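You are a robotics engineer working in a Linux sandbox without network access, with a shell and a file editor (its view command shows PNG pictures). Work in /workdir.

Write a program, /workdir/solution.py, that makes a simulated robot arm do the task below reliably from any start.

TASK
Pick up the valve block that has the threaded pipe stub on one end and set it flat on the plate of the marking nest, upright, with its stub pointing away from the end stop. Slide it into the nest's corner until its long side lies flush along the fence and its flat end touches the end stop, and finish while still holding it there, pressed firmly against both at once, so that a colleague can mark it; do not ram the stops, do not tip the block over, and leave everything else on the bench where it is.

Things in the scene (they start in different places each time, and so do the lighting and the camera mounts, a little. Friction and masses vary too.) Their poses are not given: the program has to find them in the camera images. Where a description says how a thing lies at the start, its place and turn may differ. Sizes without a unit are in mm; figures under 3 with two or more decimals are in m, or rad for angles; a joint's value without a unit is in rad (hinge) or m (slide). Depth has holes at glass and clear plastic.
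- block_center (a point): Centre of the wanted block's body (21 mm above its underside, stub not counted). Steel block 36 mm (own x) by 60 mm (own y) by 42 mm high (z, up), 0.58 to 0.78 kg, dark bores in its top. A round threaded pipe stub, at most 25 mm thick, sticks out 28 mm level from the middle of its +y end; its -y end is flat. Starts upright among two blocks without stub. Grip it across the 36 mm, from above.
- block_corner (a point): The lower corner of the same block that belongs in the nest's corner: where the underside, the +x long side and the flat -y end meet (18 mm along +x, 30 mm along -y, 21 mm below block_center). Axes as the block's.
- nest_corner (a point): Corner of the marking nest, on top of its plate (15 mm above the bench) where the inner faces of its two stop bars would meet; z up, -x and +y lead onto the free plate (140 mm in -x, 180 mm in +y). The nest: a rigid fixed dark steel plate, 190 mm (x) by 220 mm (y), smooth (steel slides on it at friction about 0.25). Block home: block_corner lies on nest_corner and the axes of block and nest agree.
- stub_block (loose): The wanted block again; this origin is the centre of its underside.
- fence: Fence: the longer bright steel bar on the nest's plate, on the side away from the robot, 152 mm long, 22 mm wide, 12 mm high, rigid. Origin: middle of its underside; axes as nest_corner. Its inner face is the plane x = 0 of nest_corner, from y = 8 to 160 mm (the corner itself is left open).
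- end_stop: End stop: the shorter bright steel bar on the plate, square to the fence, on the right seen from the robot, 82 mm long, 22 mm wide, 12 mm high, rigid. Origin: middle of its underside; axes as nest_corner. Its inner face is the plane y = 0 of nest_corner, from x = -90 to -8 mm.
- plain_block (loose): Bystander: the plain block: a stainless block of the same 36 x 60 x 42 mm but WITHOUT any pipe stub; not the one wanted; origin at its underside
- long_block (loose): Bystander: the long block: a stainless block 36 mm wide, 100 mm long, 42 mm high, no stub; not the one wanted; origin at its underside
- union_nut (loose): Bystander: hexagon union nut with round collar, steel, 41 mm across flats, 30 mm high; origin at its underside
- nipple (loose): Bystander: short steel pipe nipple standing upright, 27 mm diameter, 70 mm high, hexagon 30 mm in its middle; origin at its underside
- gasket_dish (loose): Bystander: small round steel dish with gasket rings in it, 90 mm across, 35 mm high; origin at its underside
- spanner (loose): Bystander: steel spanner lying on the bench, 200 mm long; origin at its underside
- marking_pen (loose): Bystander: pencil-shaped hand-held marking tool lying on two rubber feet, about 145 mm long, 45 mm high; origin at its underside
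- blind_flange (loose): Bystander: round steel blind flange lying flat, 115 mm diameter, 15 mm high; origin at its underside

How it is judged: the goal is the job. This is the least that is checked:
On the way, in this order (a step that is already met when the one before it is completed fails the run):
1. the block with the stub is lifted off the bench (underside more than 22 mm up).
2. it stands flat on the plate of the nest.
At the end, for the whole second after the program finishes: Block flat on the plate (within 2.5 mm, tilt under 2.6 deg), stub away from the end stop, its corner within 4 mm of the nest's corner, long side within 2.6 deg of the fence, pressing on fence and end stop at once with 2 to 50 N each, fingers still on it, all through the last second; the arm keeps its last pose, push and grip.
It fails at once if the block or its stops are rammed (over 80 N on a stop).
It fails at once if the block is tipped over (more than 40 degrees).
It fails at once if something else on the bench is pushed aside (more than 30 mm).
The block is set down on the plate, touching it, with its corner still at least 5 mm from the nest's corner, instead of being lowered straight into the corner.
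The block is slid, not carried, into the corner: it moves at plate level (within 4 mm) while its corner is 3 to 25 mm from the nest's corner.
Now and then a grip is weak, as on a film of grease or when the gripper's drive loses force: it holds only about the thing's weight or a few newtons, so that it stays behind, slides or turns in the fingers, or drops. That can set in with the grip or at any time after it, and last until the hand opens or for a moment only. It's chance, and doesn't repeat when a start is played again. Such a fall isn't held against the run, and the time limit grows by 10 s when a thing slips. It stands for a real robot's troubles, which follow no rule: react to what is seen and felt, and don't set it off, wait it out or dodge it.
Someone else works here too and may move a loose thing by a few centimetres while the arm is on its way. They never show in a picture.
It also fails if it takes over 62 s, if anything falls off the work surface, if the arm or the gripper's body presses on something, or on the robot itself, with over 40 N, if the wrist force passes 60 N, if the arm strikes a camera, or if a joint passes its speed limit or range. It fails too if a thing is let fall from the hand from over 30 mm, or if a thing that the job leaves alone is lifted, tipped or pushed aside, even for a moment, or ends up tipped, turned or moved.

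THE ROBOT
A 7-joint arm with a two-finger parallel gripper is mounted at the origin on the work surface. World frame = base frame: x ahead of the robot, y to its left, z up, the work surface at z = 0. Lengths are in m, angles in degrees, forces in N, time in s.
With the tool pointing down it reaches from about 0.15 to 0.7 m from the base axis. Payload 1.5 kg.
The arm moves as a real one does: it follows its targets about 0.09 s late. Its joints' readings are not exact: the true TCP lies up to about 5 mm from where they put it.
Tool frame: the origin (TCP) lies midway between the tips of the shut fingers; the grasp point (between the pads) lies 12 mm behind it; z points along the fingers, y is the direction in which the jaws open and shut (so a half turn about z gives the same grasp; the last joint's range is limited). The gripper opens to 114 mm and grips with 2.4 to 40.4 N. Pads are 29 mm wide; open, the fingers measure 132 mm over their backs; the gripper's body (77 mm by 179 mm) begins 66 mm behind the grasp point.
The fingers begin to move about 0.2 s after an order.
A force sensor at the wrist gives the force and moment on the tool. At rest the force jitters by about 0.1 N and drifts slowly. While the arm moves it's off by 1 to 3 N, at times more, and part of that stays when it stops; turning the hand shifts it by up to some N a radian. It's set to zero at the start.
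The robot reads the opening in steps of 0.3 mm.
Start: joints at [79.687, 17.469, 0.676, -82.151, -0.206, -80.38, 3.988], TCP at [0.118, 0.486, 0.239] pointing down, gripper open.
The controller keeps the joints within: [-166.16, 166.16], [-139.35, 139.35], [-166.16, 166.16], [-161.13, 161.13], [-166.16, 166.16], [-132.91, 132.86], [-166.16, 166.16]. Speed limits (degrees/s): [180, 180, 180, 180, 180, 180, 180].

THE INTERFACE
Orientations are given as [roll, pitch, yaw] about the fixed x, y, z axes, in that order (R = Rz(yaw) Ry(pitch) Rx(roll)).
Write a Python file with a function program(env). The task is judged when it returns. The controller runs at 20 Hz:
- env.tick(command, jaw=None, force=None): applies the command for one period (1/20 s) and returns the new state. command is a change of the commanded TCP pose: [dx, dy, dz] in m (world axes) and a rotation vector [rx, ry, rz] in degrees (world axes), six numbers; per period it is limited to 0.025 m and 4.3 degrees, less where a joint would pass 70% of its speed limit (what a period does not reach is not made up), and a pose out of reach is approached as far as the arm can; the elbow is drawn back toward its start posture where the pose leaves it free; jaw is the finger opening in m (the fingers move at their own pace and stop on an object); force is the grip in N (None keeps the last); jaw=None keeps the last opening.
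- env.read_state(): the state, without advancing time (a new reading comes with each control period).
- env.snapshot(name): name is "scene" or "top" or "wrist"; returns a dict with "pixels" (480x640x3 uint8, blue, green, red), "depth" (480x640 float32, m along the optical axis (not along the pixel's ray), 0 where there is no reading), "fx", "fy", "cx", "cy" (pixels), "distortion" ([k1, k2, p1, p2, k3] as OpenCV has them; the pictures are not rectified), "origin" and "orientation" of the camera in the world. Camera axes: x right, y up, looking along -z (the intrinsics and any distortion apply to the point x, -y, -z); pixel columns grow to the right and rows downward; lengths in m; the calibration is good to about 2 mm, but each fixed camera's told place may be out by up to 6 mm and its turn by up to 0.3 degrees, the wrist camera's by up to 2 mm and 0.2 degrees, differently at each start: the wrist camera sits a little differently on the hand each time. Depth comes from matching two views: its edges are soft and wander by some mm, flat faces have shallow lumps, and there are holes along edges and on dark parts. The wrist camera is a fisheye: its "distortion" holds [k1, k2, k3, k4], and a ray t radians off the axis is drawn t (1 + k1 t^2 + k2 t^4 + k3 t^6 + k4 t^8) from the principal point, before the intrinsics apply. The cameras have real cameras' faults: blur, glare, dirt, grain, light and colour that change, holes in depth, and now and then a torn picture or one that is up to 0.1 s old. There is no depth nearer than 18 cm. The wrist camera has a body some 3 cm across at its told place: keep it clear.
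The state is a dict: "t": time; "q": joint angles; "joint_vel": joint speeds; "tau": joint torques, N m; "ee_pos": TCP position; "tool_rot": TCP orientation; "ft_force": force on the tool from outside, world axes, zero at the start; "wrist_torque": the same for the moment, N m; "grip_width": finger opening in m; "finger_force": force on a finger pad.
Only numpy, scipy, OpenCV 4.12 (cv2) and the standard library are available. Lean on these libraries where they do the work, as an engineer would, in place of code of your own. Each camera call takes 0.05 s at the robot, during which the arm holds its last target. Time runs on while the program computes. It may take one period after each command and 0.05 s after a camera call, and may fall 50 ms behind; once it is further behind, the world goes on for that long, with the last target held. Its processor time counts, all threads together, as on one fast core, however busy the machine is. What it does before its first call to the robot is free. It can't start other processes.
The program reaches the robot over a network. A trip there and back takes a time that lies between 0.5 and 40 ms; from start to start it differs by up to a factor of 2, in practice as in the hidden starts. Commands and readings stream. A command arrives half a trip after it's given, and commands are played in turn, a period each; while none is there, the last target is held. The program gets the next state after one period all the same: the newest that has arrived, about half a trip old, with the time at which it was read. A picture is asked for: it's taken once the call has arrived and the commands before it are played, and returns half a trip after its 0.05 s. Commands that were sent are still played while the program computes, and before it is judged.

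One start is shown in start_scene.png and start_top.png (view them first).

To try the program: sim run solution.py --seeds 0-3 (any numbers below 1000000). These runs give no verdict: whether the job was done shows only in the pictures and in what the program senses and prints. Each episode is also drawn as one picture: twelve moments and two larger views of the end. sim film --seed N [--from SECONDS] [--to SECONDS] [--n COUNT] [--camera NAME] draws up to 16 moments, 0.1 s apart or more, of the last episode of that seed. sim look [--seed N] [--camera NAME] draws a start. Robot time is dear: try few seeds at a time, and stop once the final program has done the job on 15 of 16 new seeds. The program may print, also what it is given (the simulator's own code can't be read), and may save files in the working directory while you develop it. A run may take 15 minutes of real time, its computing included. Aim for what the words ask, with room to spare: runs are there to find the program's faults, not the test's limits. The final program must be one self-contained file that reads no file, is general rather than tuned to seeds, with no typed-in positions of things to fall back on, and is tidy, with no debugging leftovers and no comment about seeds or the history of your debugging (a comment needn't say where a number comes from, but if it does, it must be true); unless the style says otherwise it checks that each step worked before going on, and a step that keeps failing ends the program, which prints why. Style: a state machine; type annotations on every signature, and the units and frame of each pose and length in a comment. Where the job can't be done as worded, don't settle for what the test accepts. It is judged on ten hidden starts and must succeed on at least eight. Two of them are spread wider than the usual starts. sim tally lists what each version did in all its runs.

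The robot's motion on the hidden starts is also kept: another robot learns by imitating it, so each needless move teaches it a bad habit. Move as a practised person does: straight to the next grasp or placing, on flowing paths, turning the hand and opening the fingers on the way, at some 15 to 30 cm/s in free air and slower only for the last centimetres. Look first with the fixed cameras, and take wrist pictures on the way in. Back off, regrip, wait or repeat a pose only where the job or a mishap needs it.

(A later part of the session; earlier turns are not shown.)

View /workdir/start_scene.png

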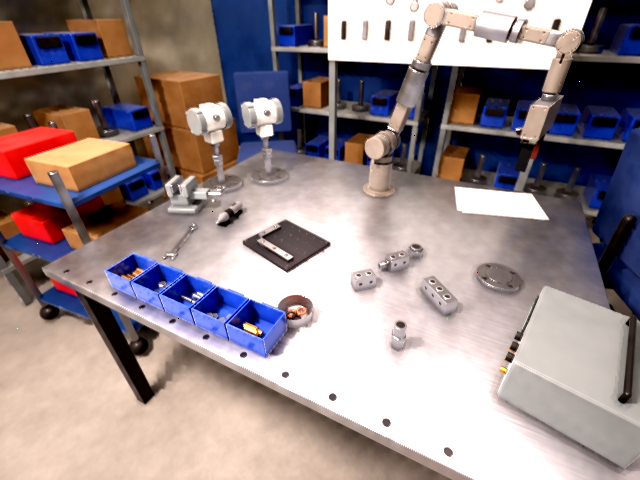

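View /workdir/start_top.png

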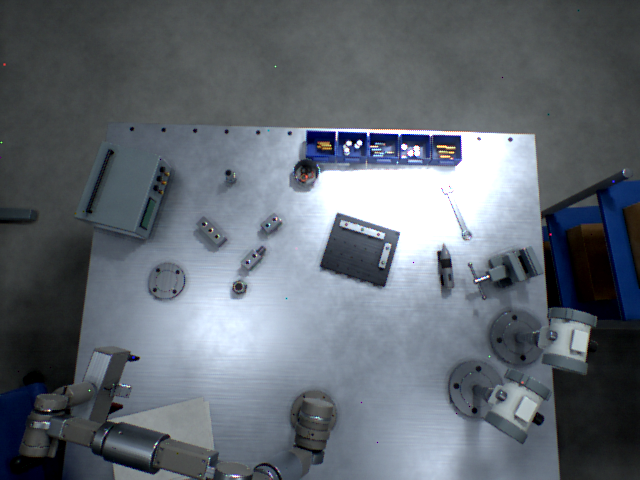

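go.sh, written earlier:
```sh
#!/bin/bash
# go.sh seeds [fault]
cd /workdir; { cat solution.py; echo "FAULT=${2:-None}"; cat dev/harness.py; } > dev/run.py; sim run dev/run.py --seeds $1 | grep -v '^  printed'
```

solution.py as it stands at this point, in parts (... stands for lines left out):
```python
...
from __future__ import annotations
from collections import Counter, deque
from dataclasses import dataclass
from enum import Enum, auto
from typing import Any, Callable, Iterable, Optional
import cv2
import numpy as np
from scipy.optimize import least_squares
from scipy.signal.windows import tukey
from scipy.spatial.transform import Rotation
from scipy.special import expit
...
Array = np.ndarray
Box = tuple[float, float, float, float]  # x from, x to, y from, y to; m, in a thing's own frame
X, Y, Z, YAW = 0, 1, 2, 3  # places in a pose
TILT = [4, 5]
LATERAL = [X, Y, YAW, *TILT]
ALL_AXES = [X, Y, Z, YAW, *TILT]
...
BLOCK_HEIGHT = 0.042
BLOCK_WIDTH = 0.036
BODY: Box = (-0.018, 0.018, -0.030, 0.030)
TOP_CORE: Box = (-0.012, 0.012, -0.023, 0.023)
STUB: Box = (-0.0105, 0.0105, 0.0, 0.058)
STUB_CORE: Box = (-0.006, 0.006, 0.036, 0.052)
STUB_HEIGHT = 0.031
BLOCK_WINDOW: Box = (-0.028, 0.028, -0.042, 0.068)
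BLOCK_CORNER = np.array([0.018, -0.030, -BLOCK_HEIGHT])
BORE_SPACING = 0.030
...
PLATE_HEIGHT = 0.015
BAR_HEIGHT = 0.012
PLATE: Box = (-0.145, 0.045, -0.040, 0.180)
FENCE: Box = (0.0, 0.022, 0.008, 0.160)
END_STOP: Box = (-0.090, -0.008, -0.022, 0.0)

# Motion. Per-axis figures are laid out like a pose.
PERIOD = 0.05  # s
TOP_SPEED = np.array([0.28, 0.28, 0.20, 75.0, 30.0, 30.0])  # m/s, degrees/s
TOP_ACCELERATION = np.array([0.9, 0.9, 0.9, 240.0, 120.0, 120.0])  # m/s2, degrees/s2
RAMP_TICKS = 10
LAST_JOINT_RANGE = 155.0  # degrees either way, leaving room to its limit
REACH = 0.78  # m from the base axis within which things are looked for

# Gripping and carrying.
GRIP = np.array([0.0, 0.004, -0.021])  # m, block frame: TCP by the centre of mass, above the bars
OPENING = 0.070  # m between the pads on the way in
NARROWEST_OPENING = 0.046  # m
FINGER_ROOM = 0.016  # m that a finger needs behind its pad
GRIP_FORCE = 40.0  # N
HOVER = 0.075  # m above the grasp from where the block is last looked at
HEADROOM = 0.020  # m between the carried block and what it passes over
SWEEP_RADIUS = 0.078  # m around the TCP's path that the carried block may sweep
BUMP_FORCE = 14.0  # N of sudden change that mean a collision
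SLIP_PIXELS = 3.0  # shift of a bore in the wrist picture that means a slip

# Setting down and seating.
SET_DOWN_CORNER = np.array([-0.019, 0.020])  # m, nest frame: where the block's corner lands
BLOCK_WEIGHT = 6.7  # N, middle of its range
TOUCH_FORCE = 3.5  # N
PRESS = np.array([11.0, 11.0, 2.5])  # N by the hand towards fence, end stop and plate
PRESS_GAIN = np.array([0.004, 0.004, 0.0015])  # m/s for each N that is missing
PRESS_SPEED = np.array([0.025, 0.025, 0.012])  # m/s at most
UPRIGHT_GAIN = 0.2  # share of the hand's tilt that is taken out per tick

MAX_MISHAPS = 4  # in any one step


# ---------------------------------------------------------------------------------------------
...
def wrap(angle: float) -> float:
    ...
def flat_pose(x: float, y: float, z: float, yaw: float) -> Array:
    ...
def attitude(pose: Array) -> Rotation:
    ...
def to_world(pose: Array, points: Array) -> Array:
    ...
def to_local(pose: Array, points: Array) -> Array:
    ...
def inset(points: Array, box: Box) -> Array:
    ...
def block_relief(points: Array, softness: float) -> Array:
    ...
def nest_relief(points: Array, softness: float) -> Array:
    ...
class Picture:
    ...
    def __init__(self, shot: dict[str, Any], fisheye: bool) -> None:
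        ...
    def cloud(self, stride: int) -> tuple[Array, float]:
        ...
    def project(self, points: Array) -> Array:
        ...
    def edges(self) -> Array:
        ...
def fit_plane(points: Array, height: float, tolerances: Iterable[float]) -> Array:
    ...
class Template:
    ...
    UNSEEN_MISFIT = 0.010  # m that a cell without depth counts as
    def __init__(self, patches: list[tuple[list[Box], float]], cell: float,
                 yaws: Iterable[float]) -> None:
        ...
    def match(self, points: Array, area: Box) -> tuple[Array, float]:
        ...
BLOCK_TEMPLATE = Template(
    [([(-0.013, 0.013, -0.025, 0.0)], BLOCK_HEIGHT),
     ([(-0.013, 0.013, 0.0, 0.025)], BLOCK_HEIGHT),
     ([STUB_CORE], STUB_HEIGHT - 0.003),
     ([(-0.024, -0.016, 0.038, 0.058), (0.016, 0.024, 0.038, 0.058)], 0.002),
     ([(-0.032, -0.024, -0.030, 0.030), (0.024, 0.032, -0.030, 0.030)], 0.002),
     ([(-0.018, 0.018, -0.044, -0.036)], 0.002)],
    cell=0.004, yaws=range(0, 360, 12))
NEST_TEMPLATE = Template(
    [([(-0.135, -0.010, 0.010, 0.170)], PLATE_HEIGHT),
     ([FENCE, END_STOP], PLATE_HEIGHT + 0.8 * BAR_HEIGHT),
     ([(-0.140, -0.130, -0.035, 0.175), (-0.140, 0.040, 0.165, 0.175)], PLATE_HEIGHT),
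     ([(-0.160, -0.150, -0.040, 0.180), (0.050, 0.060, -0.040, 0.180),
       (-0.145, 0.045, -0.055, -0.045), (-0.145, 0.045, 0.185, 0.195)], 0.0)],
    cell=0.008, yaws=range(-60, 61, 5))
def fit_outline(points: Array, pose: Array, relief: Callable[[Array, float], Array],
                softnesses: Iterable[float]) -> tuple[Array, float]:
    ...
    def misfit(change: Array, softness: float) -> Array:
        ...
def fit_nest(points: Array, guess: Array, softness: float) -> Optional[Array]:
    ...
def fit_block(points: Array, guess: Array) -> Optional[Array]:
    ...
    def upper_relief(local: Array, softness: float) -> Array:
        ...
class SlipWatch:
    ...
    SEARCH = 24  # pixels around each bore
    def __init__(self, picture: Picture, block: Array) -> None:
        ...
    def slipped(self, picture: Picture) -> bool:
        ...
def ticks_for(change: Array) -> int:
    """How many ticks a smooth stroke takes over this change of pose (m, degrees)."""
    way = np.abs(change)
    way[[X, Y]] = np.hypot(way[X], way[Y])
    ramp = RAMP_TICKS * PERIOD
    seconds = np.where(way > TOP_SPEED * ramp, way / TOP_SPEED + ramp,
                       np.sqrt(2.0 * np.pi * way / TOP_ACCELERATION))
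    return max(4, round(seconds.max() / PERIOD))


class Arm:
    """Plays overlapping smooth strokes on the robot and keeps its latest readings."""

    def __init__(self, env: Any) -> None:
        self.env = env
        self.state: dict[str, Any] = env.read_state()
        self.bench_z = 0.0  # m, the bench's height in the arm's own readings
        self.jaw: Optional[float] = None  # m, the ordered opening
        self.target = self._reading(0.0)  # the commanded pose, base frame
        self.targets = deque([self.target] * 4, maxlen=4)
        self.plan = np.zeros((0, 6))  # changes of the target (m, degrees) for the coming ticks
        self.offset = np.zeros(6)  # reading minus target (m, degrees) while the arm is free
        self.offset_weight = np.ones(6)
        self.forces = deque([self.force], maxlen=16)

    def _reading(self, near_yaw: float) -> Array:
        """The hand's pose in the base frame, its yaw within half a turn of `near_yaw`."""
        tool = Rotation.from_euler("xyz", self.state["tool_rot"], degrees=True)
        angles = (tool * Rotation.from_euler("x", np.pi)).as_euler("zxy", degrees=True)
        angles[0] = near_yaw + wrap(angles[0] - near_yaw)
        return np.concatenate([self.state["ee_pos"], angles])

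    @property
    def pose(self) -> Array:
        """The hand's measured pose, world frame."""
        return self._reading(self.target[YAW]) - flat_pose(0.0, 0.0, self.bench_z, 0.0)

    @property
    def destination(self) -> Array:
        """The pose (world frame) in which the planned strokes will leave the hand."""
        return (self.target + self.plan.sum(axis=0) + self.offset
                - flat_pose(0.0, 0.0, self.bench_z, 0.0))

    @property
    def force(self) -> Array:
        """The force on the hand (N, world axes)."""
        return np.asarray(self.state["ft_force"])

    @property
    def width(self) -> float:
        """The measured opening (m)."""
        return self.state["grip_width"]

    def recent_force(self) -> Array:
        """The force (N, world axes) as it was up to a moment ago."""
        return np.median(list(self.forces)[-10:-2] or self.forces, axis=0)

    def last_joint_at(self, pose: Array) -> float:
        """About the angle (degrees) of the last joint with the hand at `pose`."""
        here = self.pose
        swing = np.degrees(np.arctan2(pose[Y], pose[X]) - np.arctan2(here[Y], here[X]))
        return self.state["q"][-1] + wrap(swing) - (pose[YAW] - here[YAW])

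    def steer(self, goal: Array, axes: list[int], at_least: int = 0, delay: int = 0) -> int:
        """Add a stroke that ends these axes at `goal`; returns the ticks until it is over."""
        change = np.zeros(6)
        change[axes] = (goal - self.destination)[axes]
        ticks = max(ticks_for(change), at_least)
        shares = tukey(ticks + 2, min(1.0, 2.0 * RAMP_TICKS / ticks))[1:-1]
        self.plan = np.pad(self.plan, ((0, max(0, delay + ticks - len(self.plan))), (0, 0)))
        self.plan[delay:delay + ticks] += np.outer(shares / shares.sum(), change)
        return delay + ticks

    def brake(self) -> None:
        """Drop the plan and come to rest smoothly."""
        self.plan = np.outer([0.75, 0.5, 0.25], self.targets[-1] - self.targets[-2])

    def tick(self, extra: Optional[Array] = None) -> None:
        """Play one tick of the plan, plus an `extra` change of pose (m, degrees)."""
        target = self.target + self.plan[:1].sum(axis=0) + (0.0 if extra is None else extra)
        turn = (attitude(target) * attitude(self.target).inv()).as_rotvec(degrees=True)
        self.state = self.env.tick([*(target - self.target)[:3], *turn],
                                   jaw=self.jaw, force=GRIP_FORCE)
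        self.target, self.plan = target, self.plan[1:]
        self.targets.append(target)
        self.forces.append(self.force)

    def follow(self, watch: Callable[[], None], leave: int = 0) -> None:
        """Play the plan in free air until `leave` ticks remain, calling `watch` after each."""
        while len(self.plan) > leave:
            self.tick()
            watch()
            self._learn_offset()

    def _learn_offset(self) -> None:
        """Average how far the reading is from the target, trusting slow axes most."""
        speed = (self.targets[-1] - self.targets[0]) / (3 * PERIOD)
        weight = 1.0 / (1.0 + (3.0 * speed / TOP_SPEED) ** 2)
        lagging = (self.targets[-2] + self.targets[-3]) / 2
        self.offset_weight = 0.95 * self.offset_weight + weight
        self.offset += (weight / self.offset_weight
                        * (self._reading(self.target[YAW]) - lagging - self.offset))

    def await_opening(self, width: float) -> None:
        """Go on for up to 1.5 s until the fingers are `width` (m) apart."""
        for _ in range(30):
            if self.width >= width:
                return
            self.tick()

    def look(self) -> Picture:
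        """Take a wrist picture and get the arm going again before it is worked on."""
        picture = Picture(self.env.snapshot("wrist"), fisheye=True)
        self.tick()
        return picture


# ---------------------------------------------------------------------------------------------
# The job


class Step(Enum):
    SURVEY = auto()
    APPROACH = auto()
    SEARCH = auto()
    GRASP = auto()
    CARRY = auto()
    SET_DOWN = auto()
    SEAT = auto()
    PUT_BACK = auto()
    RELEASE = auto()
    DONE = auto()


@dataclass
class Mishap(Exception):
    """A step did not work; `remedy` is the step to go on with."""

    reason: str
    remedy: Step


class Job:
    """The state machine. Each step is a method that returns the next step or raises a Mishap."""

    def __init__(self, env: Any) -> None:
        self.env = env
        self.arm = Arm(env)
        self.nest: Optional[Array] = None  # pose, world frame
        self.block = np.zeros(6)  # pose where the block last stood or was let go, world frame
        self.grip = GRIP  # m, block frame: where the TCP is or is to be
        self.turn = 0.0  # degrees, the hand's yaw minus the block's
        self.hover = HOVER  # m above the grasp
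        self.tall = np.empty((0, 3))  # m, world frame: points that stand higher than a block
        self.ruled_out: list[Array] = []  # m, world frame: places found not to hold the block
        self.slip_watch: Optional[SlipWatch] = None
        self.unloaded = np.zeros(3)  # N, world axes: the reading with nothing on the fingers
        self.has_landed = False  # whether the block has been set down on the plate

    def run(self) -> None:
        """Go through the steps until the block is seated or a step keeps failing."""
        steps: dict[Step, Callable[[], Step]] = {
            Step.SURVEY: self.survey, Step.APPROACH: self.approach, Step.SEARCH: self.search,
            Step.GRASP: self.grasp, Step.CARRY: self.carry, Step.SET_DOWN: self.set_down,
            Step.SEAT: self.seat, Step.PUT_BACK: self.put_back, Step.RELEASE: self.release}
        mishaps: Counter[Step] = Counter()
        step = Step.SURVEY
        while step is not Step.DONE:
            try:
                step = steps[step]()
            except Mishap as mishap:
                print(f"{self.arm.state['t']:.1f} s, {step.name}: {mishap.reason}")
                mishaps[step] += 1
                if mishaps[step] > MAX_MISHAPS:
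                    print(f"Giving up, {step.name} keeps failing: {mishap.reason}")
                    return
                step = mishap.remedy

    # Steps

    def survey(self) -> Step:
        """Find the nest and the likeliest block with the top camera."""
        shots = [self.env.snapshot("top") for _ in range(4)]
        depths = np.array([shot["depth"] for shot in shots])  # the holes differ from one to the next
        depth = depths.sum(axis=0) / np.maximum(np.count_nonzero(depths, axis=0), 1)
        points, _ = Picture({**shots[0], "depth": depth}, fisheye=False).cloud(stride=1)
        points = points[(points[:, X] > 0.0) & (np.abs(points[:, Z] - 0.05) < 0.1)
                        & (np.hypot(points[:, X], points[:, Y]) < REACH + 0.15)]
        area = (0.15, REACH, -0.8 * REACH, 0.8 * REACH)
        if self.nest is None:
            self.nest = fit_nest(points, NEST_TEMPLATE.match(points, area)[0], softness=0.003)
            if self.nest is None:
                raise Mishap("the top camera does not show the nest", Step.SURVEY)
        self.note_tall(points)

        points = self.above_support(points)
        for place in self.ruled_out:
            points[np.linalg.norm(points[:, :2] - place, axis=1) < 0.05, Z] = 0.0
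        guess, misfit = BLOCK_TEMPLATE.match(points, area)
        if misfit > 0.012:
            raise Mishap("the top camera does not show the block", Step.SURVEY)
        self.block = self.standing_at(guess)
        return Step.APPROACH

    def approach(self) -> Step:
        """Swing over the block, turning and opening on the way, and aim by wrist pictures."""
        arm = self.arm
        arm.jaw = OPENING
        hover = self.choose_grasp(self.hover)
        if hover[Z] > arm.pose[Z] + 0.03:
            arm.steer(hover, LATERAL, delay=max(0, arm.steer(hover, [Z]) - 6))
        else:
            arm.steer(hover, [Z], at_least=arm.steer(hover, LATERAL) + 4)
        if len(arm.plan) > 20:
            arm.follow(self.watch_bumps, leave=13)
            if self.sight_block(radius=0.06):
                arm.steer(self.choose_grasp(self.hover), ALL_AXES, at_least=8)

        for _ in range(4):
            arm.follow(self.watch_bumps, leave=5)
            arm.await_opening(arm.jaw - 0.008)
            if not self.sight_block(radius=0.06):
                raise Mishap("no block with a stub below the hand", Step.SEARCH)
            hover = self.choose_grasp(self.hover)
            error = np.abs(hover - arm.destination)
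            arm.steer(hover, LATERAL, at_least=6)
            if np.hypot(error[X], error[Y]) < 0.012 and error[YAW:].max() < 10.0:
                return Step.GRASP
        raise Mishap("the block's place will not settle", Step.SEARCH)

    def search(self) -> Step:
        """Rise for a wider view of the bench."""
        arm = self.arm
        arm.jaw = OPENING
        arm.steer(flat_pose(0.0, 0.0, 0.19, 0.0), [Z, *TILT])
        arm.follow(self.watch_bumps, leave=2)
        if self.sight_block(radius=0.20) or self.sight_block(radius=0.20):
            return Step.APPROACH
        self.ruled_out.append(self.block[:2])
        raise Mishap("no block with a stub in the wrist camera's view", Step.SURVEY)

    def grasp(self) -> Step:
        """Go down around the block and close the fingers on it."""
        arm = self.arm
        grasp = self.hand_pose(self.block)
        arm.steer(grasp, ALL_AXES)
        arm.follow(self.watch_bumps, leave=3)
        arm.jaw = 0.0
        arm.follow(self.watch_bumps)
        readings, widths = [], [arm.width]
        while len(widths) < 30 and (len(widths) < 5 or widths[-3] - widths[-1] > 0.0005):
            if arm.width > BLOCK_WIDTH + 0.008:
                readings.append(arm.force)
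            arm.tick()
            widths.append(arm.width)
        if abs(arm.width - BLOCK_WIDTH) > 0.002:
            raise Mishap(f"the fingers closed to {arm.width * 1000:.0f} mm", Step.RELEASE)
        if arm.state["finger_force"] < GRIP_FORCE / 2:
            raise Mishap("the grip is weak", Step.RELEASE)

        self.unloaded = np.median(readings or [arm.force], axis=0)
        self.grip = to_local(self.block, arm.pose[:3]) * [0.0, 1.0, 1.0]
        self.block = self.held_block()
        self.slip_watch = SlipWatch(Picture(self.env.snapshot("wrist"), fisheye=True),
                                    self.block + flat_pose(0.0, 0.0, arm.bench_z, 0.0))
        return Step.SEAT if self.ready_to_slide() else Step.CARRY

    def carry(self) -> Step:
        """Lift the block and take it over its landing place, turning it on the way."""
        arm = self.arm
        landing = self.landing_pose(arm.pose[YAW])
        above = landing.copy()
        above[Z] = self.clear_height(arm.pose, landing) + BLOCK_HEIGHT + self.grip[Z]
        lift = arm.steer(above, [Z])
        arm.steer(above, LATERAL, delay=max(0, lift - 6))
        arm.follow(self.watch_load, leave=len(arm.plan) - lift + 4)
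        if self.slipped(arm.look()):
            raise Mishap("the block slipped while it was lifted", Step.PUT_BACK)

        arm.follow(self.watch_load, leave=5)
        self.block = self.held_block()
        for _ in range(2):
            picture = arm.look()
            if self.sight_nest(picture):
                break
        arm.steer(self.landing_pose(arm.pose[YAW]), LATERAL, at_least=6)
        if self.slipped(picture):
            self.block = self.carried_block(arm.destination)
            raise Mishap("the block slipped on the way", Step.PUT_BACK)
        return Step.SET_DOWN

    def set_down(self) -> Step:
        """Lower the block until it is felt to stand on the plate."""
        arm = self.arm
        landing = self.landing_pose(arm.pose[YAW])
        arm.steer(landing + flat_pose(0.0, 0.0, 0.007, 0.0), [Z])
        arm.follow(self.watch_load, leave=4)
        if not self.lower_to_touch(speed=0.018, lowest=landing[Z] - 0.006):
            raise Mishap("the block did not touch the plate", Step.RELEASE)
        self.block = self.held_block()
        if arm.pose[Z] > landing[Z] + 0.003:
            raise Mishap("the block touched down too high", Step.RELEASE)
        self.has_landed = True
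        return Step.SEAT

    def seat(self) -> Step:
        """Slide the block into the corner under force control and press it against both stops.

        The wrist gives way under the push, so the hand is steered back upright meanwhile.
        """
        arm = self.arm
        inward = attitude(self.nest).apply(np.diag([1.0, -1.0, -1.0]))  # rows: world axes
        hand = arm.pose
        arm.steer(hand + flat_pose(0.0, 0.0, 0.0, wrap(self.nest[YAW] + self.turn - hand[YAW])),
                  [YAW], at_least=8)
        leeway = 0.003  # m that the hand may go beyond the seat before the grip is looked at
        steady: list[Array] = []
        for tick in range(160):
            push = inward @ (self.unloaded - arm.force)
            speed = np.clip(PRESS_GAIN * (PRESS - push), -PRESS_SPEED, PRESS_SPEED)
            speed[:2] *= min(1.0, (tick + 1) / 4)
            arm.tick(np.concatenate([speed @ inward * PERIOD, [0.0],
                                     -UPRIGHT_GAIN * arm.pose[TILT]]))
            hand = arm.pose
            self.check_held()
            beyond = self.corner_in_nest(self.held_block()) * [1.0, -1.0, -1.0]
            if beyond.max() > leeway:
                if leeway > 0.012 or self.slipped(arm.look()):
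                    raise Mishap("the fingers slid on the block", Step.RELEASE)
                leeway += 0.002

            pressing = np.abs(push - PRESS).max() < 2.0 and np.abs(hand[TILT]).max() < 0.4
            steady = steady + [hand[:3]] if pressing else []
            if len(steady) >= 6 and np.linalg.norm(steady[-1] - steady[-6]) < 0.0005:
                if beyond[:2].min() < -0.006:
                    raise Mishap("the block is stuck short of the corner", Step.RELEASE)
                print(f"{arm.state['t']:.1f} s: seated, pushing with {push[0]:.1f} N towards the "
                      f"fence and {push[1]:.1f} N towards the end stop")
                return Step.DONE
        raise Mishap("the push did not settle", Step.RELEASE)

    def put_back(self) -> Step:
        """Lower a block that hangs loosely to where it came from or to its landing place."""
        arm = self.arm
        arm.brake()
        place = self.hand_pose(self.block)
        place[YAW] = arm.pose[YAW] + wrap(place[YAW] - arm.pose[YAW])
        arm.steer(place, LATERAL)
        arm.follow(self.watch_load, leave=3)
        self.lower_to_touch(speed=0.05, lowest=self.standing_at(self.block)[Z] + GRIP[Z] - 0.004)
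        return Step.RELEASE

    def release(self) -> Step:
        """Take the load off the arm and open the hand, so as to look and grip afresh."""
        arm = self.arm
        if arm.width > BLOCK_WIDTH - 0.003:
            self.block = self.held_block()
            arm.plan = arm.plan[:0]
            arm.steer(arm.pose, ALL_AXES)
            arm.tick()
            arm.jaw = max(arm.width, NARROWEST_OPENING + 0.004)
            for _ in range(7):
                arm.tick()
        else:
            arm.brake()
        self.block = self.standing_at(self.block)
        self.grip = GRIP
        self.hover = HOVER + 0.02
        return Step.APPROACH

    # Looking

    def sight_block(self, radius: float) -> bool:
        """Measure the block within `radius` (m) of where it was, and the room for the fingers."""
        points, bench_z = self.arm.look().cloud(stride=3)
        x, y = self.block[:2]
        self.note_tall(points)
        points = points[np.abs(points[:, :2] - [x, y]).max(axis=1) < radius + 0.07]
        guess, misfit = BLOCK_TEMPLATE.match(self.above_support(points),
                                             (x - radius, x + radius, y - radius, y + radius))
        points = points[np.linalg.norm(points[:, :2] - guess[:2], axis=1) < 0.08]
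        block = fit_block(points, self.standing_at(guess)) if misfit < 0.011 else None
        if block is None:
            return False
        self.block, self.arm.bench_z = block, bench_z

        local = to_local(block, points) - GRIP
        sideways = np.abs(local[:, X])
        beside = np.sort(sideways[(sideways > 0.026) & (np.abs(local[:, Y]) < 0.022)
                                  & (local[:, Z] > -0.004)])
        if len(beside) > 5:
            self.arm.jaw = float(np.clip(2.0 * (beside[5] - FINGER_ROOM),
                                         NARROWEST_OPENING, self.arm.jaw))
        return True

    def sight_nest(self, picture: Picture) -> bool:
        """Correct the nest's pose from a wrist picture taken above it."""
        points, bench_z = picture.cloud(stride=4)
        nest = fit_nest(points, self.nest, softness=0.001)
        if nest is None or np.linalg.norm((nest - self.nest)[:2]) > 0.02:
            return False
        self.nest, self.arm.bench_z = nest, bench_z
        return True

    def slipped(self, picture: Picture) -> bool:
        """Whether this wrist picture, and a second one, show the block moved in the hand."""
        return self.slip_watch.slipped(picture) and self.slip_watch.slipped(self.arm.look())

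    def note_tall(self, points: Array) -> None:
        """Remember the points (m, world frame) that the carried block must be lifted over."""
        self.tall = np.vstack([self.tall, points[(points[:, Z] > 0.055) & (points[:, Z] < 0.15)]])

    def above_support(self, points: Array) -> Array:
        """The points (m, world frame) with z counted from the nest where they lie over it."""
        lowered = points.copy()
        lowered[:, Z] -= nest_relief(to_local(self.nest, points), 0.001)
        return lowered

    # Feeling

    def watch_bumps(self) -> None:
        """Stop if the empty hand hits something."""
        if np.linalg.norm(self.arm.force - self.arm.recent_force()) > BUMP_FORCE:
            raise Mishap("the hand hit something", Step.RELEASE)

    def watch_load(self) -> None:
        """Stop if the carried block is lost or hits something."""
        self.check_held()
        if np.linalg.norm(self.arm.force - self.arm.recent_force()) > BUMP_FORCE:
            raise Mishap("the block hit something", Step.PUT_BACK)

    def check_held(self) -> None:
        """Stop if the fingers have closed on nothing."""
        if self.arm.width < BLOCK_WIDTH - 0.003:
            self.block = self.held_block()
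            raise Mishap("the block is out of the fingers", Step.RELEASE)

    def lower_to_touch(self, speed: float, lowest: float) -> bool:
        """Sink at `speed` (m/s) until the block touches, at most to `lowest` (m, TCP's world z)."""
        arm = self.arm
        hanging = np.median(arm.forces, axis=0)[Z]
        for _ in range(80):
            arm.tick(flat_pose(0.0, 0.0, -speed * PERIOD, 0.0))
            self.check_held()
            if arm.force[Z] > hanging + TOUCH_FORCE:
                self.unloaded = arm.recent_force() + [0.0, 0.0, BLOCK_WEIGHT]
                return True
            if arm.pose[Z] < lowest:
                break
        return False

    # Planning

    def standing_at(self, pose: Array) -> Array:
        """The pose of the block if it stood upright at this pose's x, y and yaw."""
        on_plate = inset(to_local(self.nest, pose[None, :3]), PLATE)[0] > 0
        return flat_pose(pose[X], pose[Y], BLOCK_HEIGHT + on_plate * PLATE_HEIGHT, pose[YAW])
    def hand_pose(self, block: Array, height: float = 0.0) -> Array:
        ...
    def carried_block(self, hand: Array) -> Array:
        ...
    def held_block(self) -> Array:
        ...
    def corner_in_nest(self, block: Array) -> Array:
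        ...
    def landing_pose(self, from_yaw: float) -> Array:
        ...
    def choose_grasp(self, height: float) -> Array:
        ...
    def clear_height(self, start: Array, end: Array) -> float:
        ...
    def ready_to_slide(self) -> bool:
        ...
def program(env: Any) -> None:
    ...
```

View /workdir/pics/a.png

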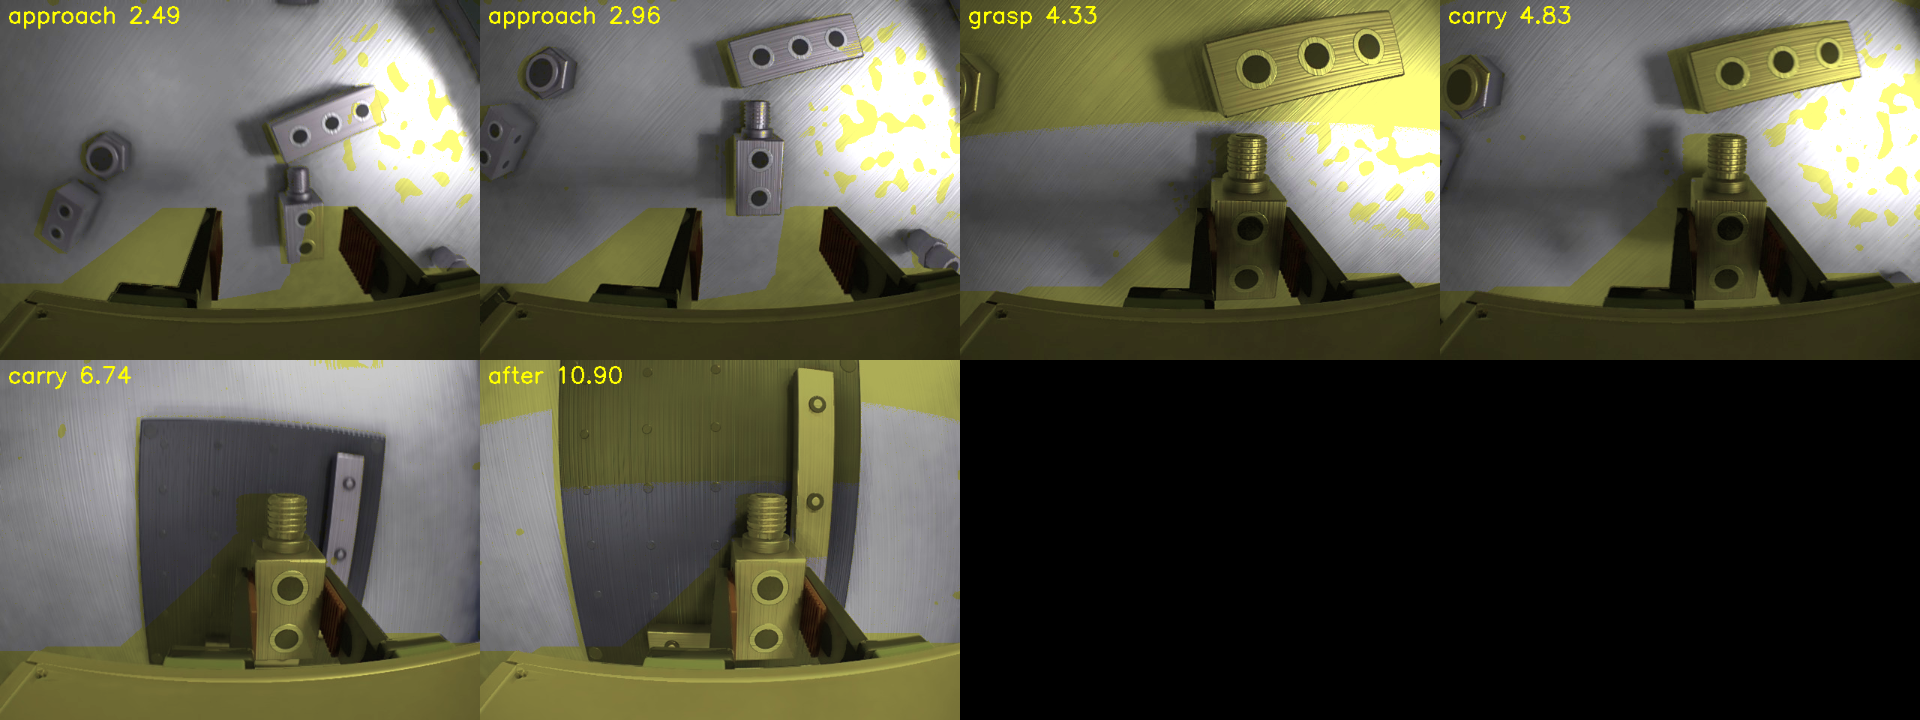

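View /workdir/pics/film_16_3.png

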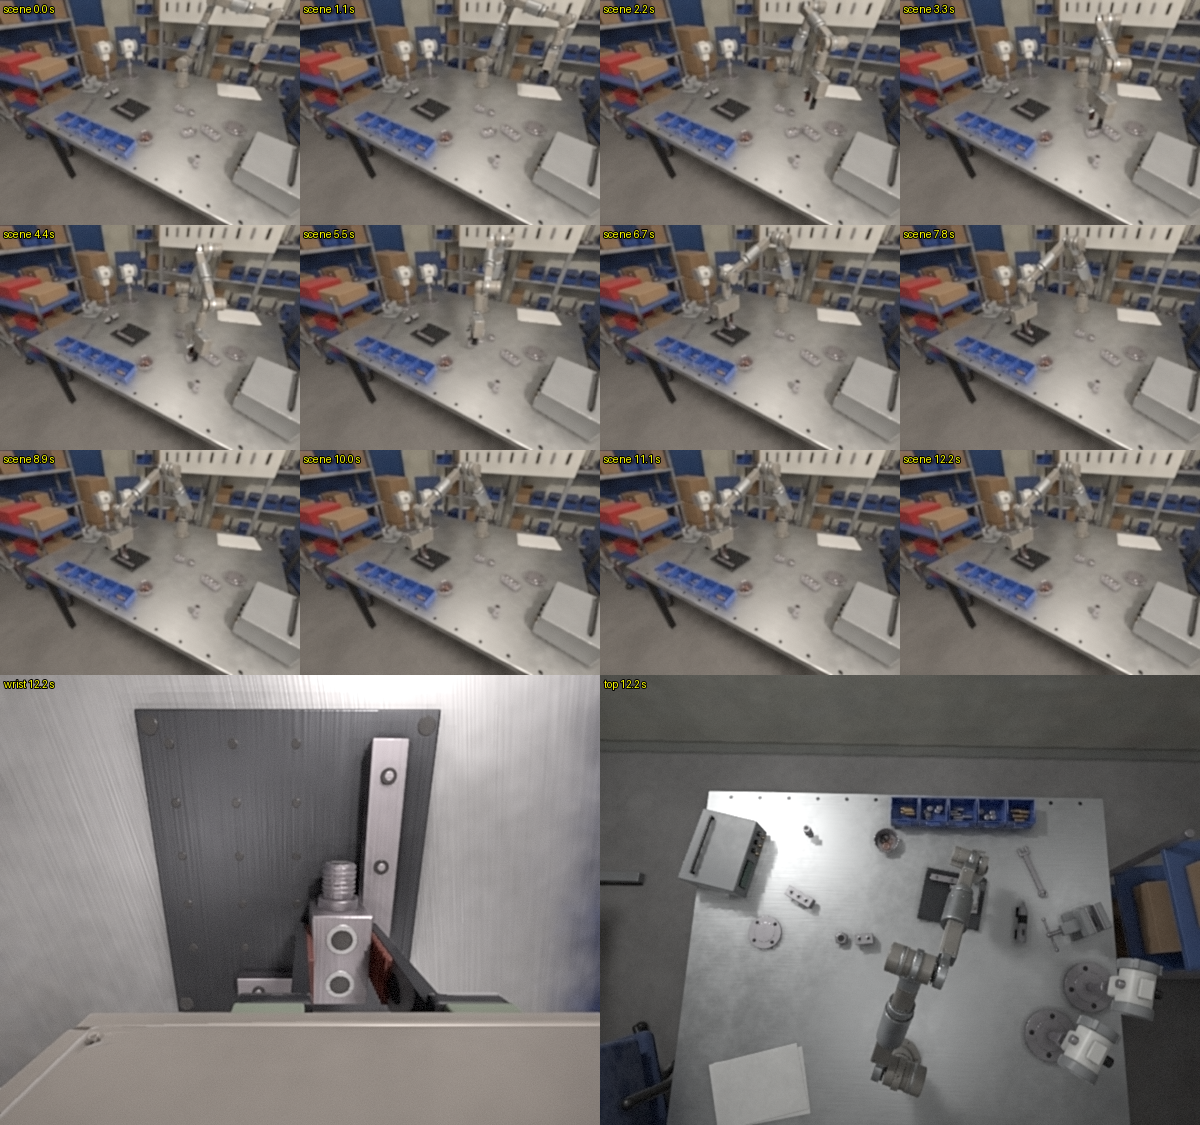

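```bash
cd /workdir; python3 - <<'E'
s=open('solution.py').read()
def rep(a,b):
    global s
    assert s.count(a)==1,(s.count(a),a)
    s=s.replace(a,b)
def between(a,b,new):
    global s
    i=s.index(a);j=s.index(b,i);s=s[:i]+new+s[j:]
rep('''TOP_SPEED = np.array([0.28, 0.28, 0.20, 75.0, 30.0, 30.0])  # m/s, degrees/s
TOP_ACCELERATION = np.array([0.9, 0.9, 0.9, 240.0, 120.0, 120.0])  # m/s2, degrees/s2
RAMP_TICKS = 10
''','''TOP_SPEED = np.array([0.28, 0.28, 0.22, 75.0, 40.0, 40.0])  # m/s, degrees/s
RAMP_TICKS = 12  # from rest to top speed
SERVO_LAG = 0.09  # s
''')
rep('''PRESS = np.array([11.0, 11.0, 2.5])''','''PRESS = np.array([12.0, 12.0, 2.5])''')
rep('''[0.004, 0.004, 0.0015]''','''[0.0035, 0.0035, 0.002]''')
rep('''[0.025, 0.025, 0.012]''','''[0.022, 0.022, 0.016]''')
between('''    ramp = RAMP_TICKS * PERIOD
''','''

class Arm''','''    cruise = (way / TOP_SPEED).max() / PERIOD
    return max(4, round(cruise + RAMP_TICKS if cruise > RAMP_TICKS
                        else 2.0 * np.sqrt(cruise * RAMP_TICKS)))
''')
rep('''        self.targets = deque([self.target] * 4, maxlen=4)
''','''        self.stride = np.zeros(6)  # the target's latest change (m, degrees)
''')
rep('''        self.offset_weight = np.ones(6)
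''','''        self.tracking: deque[tuple[Array, Array]] = deque(maxlen=80)  # the same, and the speed
''')
rep('''self.targets[-1] - self.targets[-2])''','''self.stride)''')
between('''        target = self.target + self.plan[:1]''','''        self.forces.append(self.force)''','''        self.stride = self.plan[:1].sum(axis=0) + (0.0 if extra is None else extra)
        target = self.target + self.stride
        turn = (attitude(target) * attitude(self.target).inv()).as_rotvec(degrees=True)
        self.state = self.env.tick([*self.stride[:3], *turn], jaw=self.jaw, force=GRIP_FORCE)
        self.target, self.plan = target, self.plan[1:]
''')
between('''        """Average how far the reading''','''    def await_opening''','''        """Split the tracking error into a lag, which passes, and an offset, which stays."""
        self.tracking.append((self._reading(self.target[YAW]) - self.target, self.stride / PERIOD))
        errors, speeds = np.swapaxes(self.tracking, 0, 1)
        errors = errors + SERVO_LAG * speeds
        spread = (speeds - speeds.mean(axis=0))[:, :3]
        extra_lag = -(spread * errors[:, :3]).sum() / ((spread ** 2).sum() + 0.01)
        self.offset = (errors + extra_lag * speeds).mean(axis=0)

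''')
between('''        if hover[Z] > arm.pose[Z] + 0.03:''','''            if not self.sight_block(radius=0.06):''','''        arm.steer(hover, [Z], at_least=arm.steer(hover, LATERAL) + 4)
        if len(arm.plan) > 24:
            arm.follow(self.watch_bumps, leave=15)
            if self.sight_block(radius=0.06):
                arm.steer(self.choose_grasp(self.hover), ALL_AXES, at_least=8)

        for leave in (6, 3, 3, 3):
            arm.follow(self.watch_bumps, leave)
            arm.await_opening(arm.jaw - 0.008)
''')
rep('''        grasp = self.hand_pose(self.block)
        arm.steer(grasp, ALL_AXES)
        arm.follow(self.watch_bumps, leave=3)
        arm.jaw = 0.0''','''        arm.steer(self.hand_pose(self.block), ALL_AXES)
        arm.follow(self.watch_bumps, leave=5)
        self.opening, arm.jaw = arm.jaw, 0.0''')
rep('''        if arm.state["finger_force"] < GRIP_FORCE / 2:
            raise Mishap("the grip is weak", Step.RELEASE)
''','''        self.check_grip(Step.RELEASE)
''')
rep('''        self.hover = HOVER  # m above the grasp
''','''        self.hover = HOVER  # m above the grasp
        self.opening = OPENING  # m that the fingers have room for beside the block
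''')
rep('''delay=max(0, lift - 6))
        arm.follow(self.watch_load, leave=len(arm.plan) - lift + 4)
''','''delay=max(0, lift - 9))
        arm.follow(self.watch_load, leave=len(arm.plan) - lift + 5)
        self.check_grip(Step.PUT_BACK)
''')
rep('''        arm.follow(self.watch_load, leave=5)
        self.block = self.held_block()
        for _ in range(2):
            picture = arm.look()
            if self.sight_nest(picture):
                break
        arm.steer(self.landing_pose(arm.pose[YAW]), LATERAL, at_least=6)
        if self.slipped(picture):
            self.block = self.carried_block(arm.destination)
            raise''','''        arm.follow(self.watch_load, leave=4)
        picture = arm.look()
        if not (self.sight_nest(picture) or self.sight_nest(arm.look())):
            print("The wrist camera does not confirm the nest; going by the top camera and by feel")
        arm.steer(self.landing_pose(arm.pose[YAW]), LATERAL, at_least=6)
        self.block = self.carried_block(arm.destination)
        if self.slipped(picture):
            self.check_held()
            raise''')
between('''        landing = self.landing_pose(arm.pose[YAW])
        arm.steer(landing + flat''','''        self.has_landed = True''','''        standing = self.landing_pose(arm.pose[YAW])[Z]
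        if not self.lower_to_touch(standing, gap=0.007, speed=0.018):
            raise Mishap("the block did not touch the plate", Step.RELEASE)
        if arm.pose[Z] > standing + 0.003:
            raise Mishap("the block touched down too high", Step.RELEASE)
''')
rep('''            self.check_held()
            beyond''','''            self.check_held()
            self.check_grip(Step.RELEASE)
            beyond''')
between('''        arm.follow(self.watch_load, leave=3)
        self.lower_to_touch''','''    # Looking''','''        arm.follow(self.check_held, leave=6)
        self.lower_to_touch(self.standing_at(self.block)[Z] + self.grip[Z], gap=0.026, speed=0.045)
        return Step.RELEASE

    def release(self) -> Step:
        """Take the load off the arm, open the hand and rise, so as to look and grip afresh."""
        arm = self.arm
        arm.jaw = self.opening
        if abs(arm.width - BLOCK_WIDTH) < 0.003:
            self.block = self.held_block()
        if arm.width < BLOCK_WIDTH - 0.003:
            arm.brake()
        else:
            arm.plan = arm.plan[:0]
            arm.steer(arm.pose, ALL_AXES)
            arm.await_opening(min(arm.jaw, BLOCK_WIDTH + 0.010) - 0.002)
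        self.block = self.standing_at(self.block)
        self.grip = GRIP
        self.hover = HOVER + 0.02
        arm.steer(self.hand_pose(self.block, self.hover), [Z])
        while len(arm.plan) > 10:
            arm.tick()
        return Step.APPROACH

''')
between('''    def lower_to_touch''','''    # Planning''','''    def check_grip(self, remedy: Step) -> None:
        """Stop if the gripper's drive has lost its force."""
        if self.arm.state["finger_force"] < GRIP_FORCE / 2:
            raise Mishap("the grip is weak", remedy)

    def lower_to_touch(self, standing: float, gap: float, speed: float) -> bool:
        """Lower the block until it is felt to touch; False if it never does.

        `standing` is the TCP's world z (m) at which it should; the last `gap` (m) above that is
        covered at `speed` (m/s).
        """
        arm = self.arm
        hanging = np.median(arm.forces, axis=0)[Z]
        arm.steer(flat_pose(0.0, 0.0, standing + gap, 0.0), [Z])
        for _ in range(100):
            arm.tick(flat_pose(0.0, 0.0, -speed * PERIOD, 0.0) if len(arm.plan) <= 4 else None)
            self.check_held()
            height = arm.pose[Z] - standing
            relief = (arm.forces[-1][Z] + arm.forces[-2][Z]) / 2 - hanging
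            if relief > (TOUCH_FORCE if height < gap else BUMP_FORCE):
                self.unloaded = arm.recent_force() + [0.0, 0.0, BLOCK_WEIGHT]
                return True
            if height < -0.006:
                break
        return False

''')
rep("TOUCH_FORCE = 3.5","TOUCH_FORCE = 3.0")
open('solution.py','w').write(s)
E
dev/go.sh 4-7
```

```text
seed 4: ran (12.33 s, 0.19 s of it while the program computed)
  peaks (forces smoothed over 0.04 s; joint_speed as a share of its limit): {'wrist_N': 19.48, 'joint_speed': 0.55}
    10.0 s: seated, pushing with 10.5 N towards the fence and 10.5 N towards the end stop
    survey@0.0 approach@0.0 grasp@2.8 carry@4.1 set_down@6.7 seat@7.7
    corner [ 0.6 -0.9  0. ] yaw -0.1 tilt [ 0.1 -0. ] grip [  0.    4.9 -24.4] turn 90 q7 -90
    after [ 7.5 10.2 -1.8] [10.2 10.7  2.3]
    log r15795_502_211
seed 5: ran (12.16 s, 0.22 s of it while the program computed)
  peaks (forces smoothed over 0.04 s; joint_speed as a share of its limit): {'wrist_N': 17.7, 'joint_speed': 0.24}
    9.8 s: seated, pushing with 11.6 N towards the fence and 10.8 N towards the end stop
    survey@0.0 approach@0.0 grasp@2.9 carry@4.2 set_down@6.8 seat@7.6
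    corner [-1.9 -0.9 -0.2] yaw 0.32 tilt [0.1 0.1] grip [ -0.    2.3 -23.7] turn -90 q7 84
    after [11.6 11.1  3.1] [11.7 11.3  3.3]
    log r15796_550_243
seed 6: ran (13.19 s, 0.22 s of it while the program computed)
  peaks (forces smoothed over 0.04 s; joint_speed as a share of its limit): {'wrist_N': 19.23, 'joint_speed': 0.33}
    10.8 s: seated, pushing with 11.6 N towards the fence and 11.1 N towards the end stop
    survey@0.0 approach@0.0 grasp@3.0 carry@4.3 set_down@7.9 seat@8.8
    corner [-1.5  0.4  0.1] yaw 0.55 tilt [0.2 0.1] grip [ -0.    3.9 -22.5] turn -90 q7 60
    after [11.6 11.3  3.6] [11.9 11.4  3.8]
    log r15796_582_259
seed 7: ran (12.15 s, 0.21 s of it while the program computed)
  peaks (forces smoothed over 0.04 s; joint_speed as a share of its limit): {'wrist_N': 16.52, 'joint_speed': 0.33}
    9.8 s: seated, pushing with 11.8 N towards the fence and 10.8 N towards the end stop
    survey@0.0 approach@0.0 grasp@2.5 carry@3.8 set_down@6.5 seat@7.5
    corner [-2.9 -0.1 -0.1] yaw 0.27 tilt [0.1 0. ] grip [ -0.    1.6 -22.7] turn -90 q7 93
    after [11.7 10.8  3. ] [11.8 11.   3.2]
    log r15795_514_415
seed 4 drawn, picture: /workdir/pics/film_20_4.png
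seed 5 drawn, picture: /workdir/pics/film_20_5.png
seed 6 drawn, picture: /workdir/pics/film_20_6.png
seed 7 drawn, picture: /workdir/pics/film_20_7.png
4 run
```

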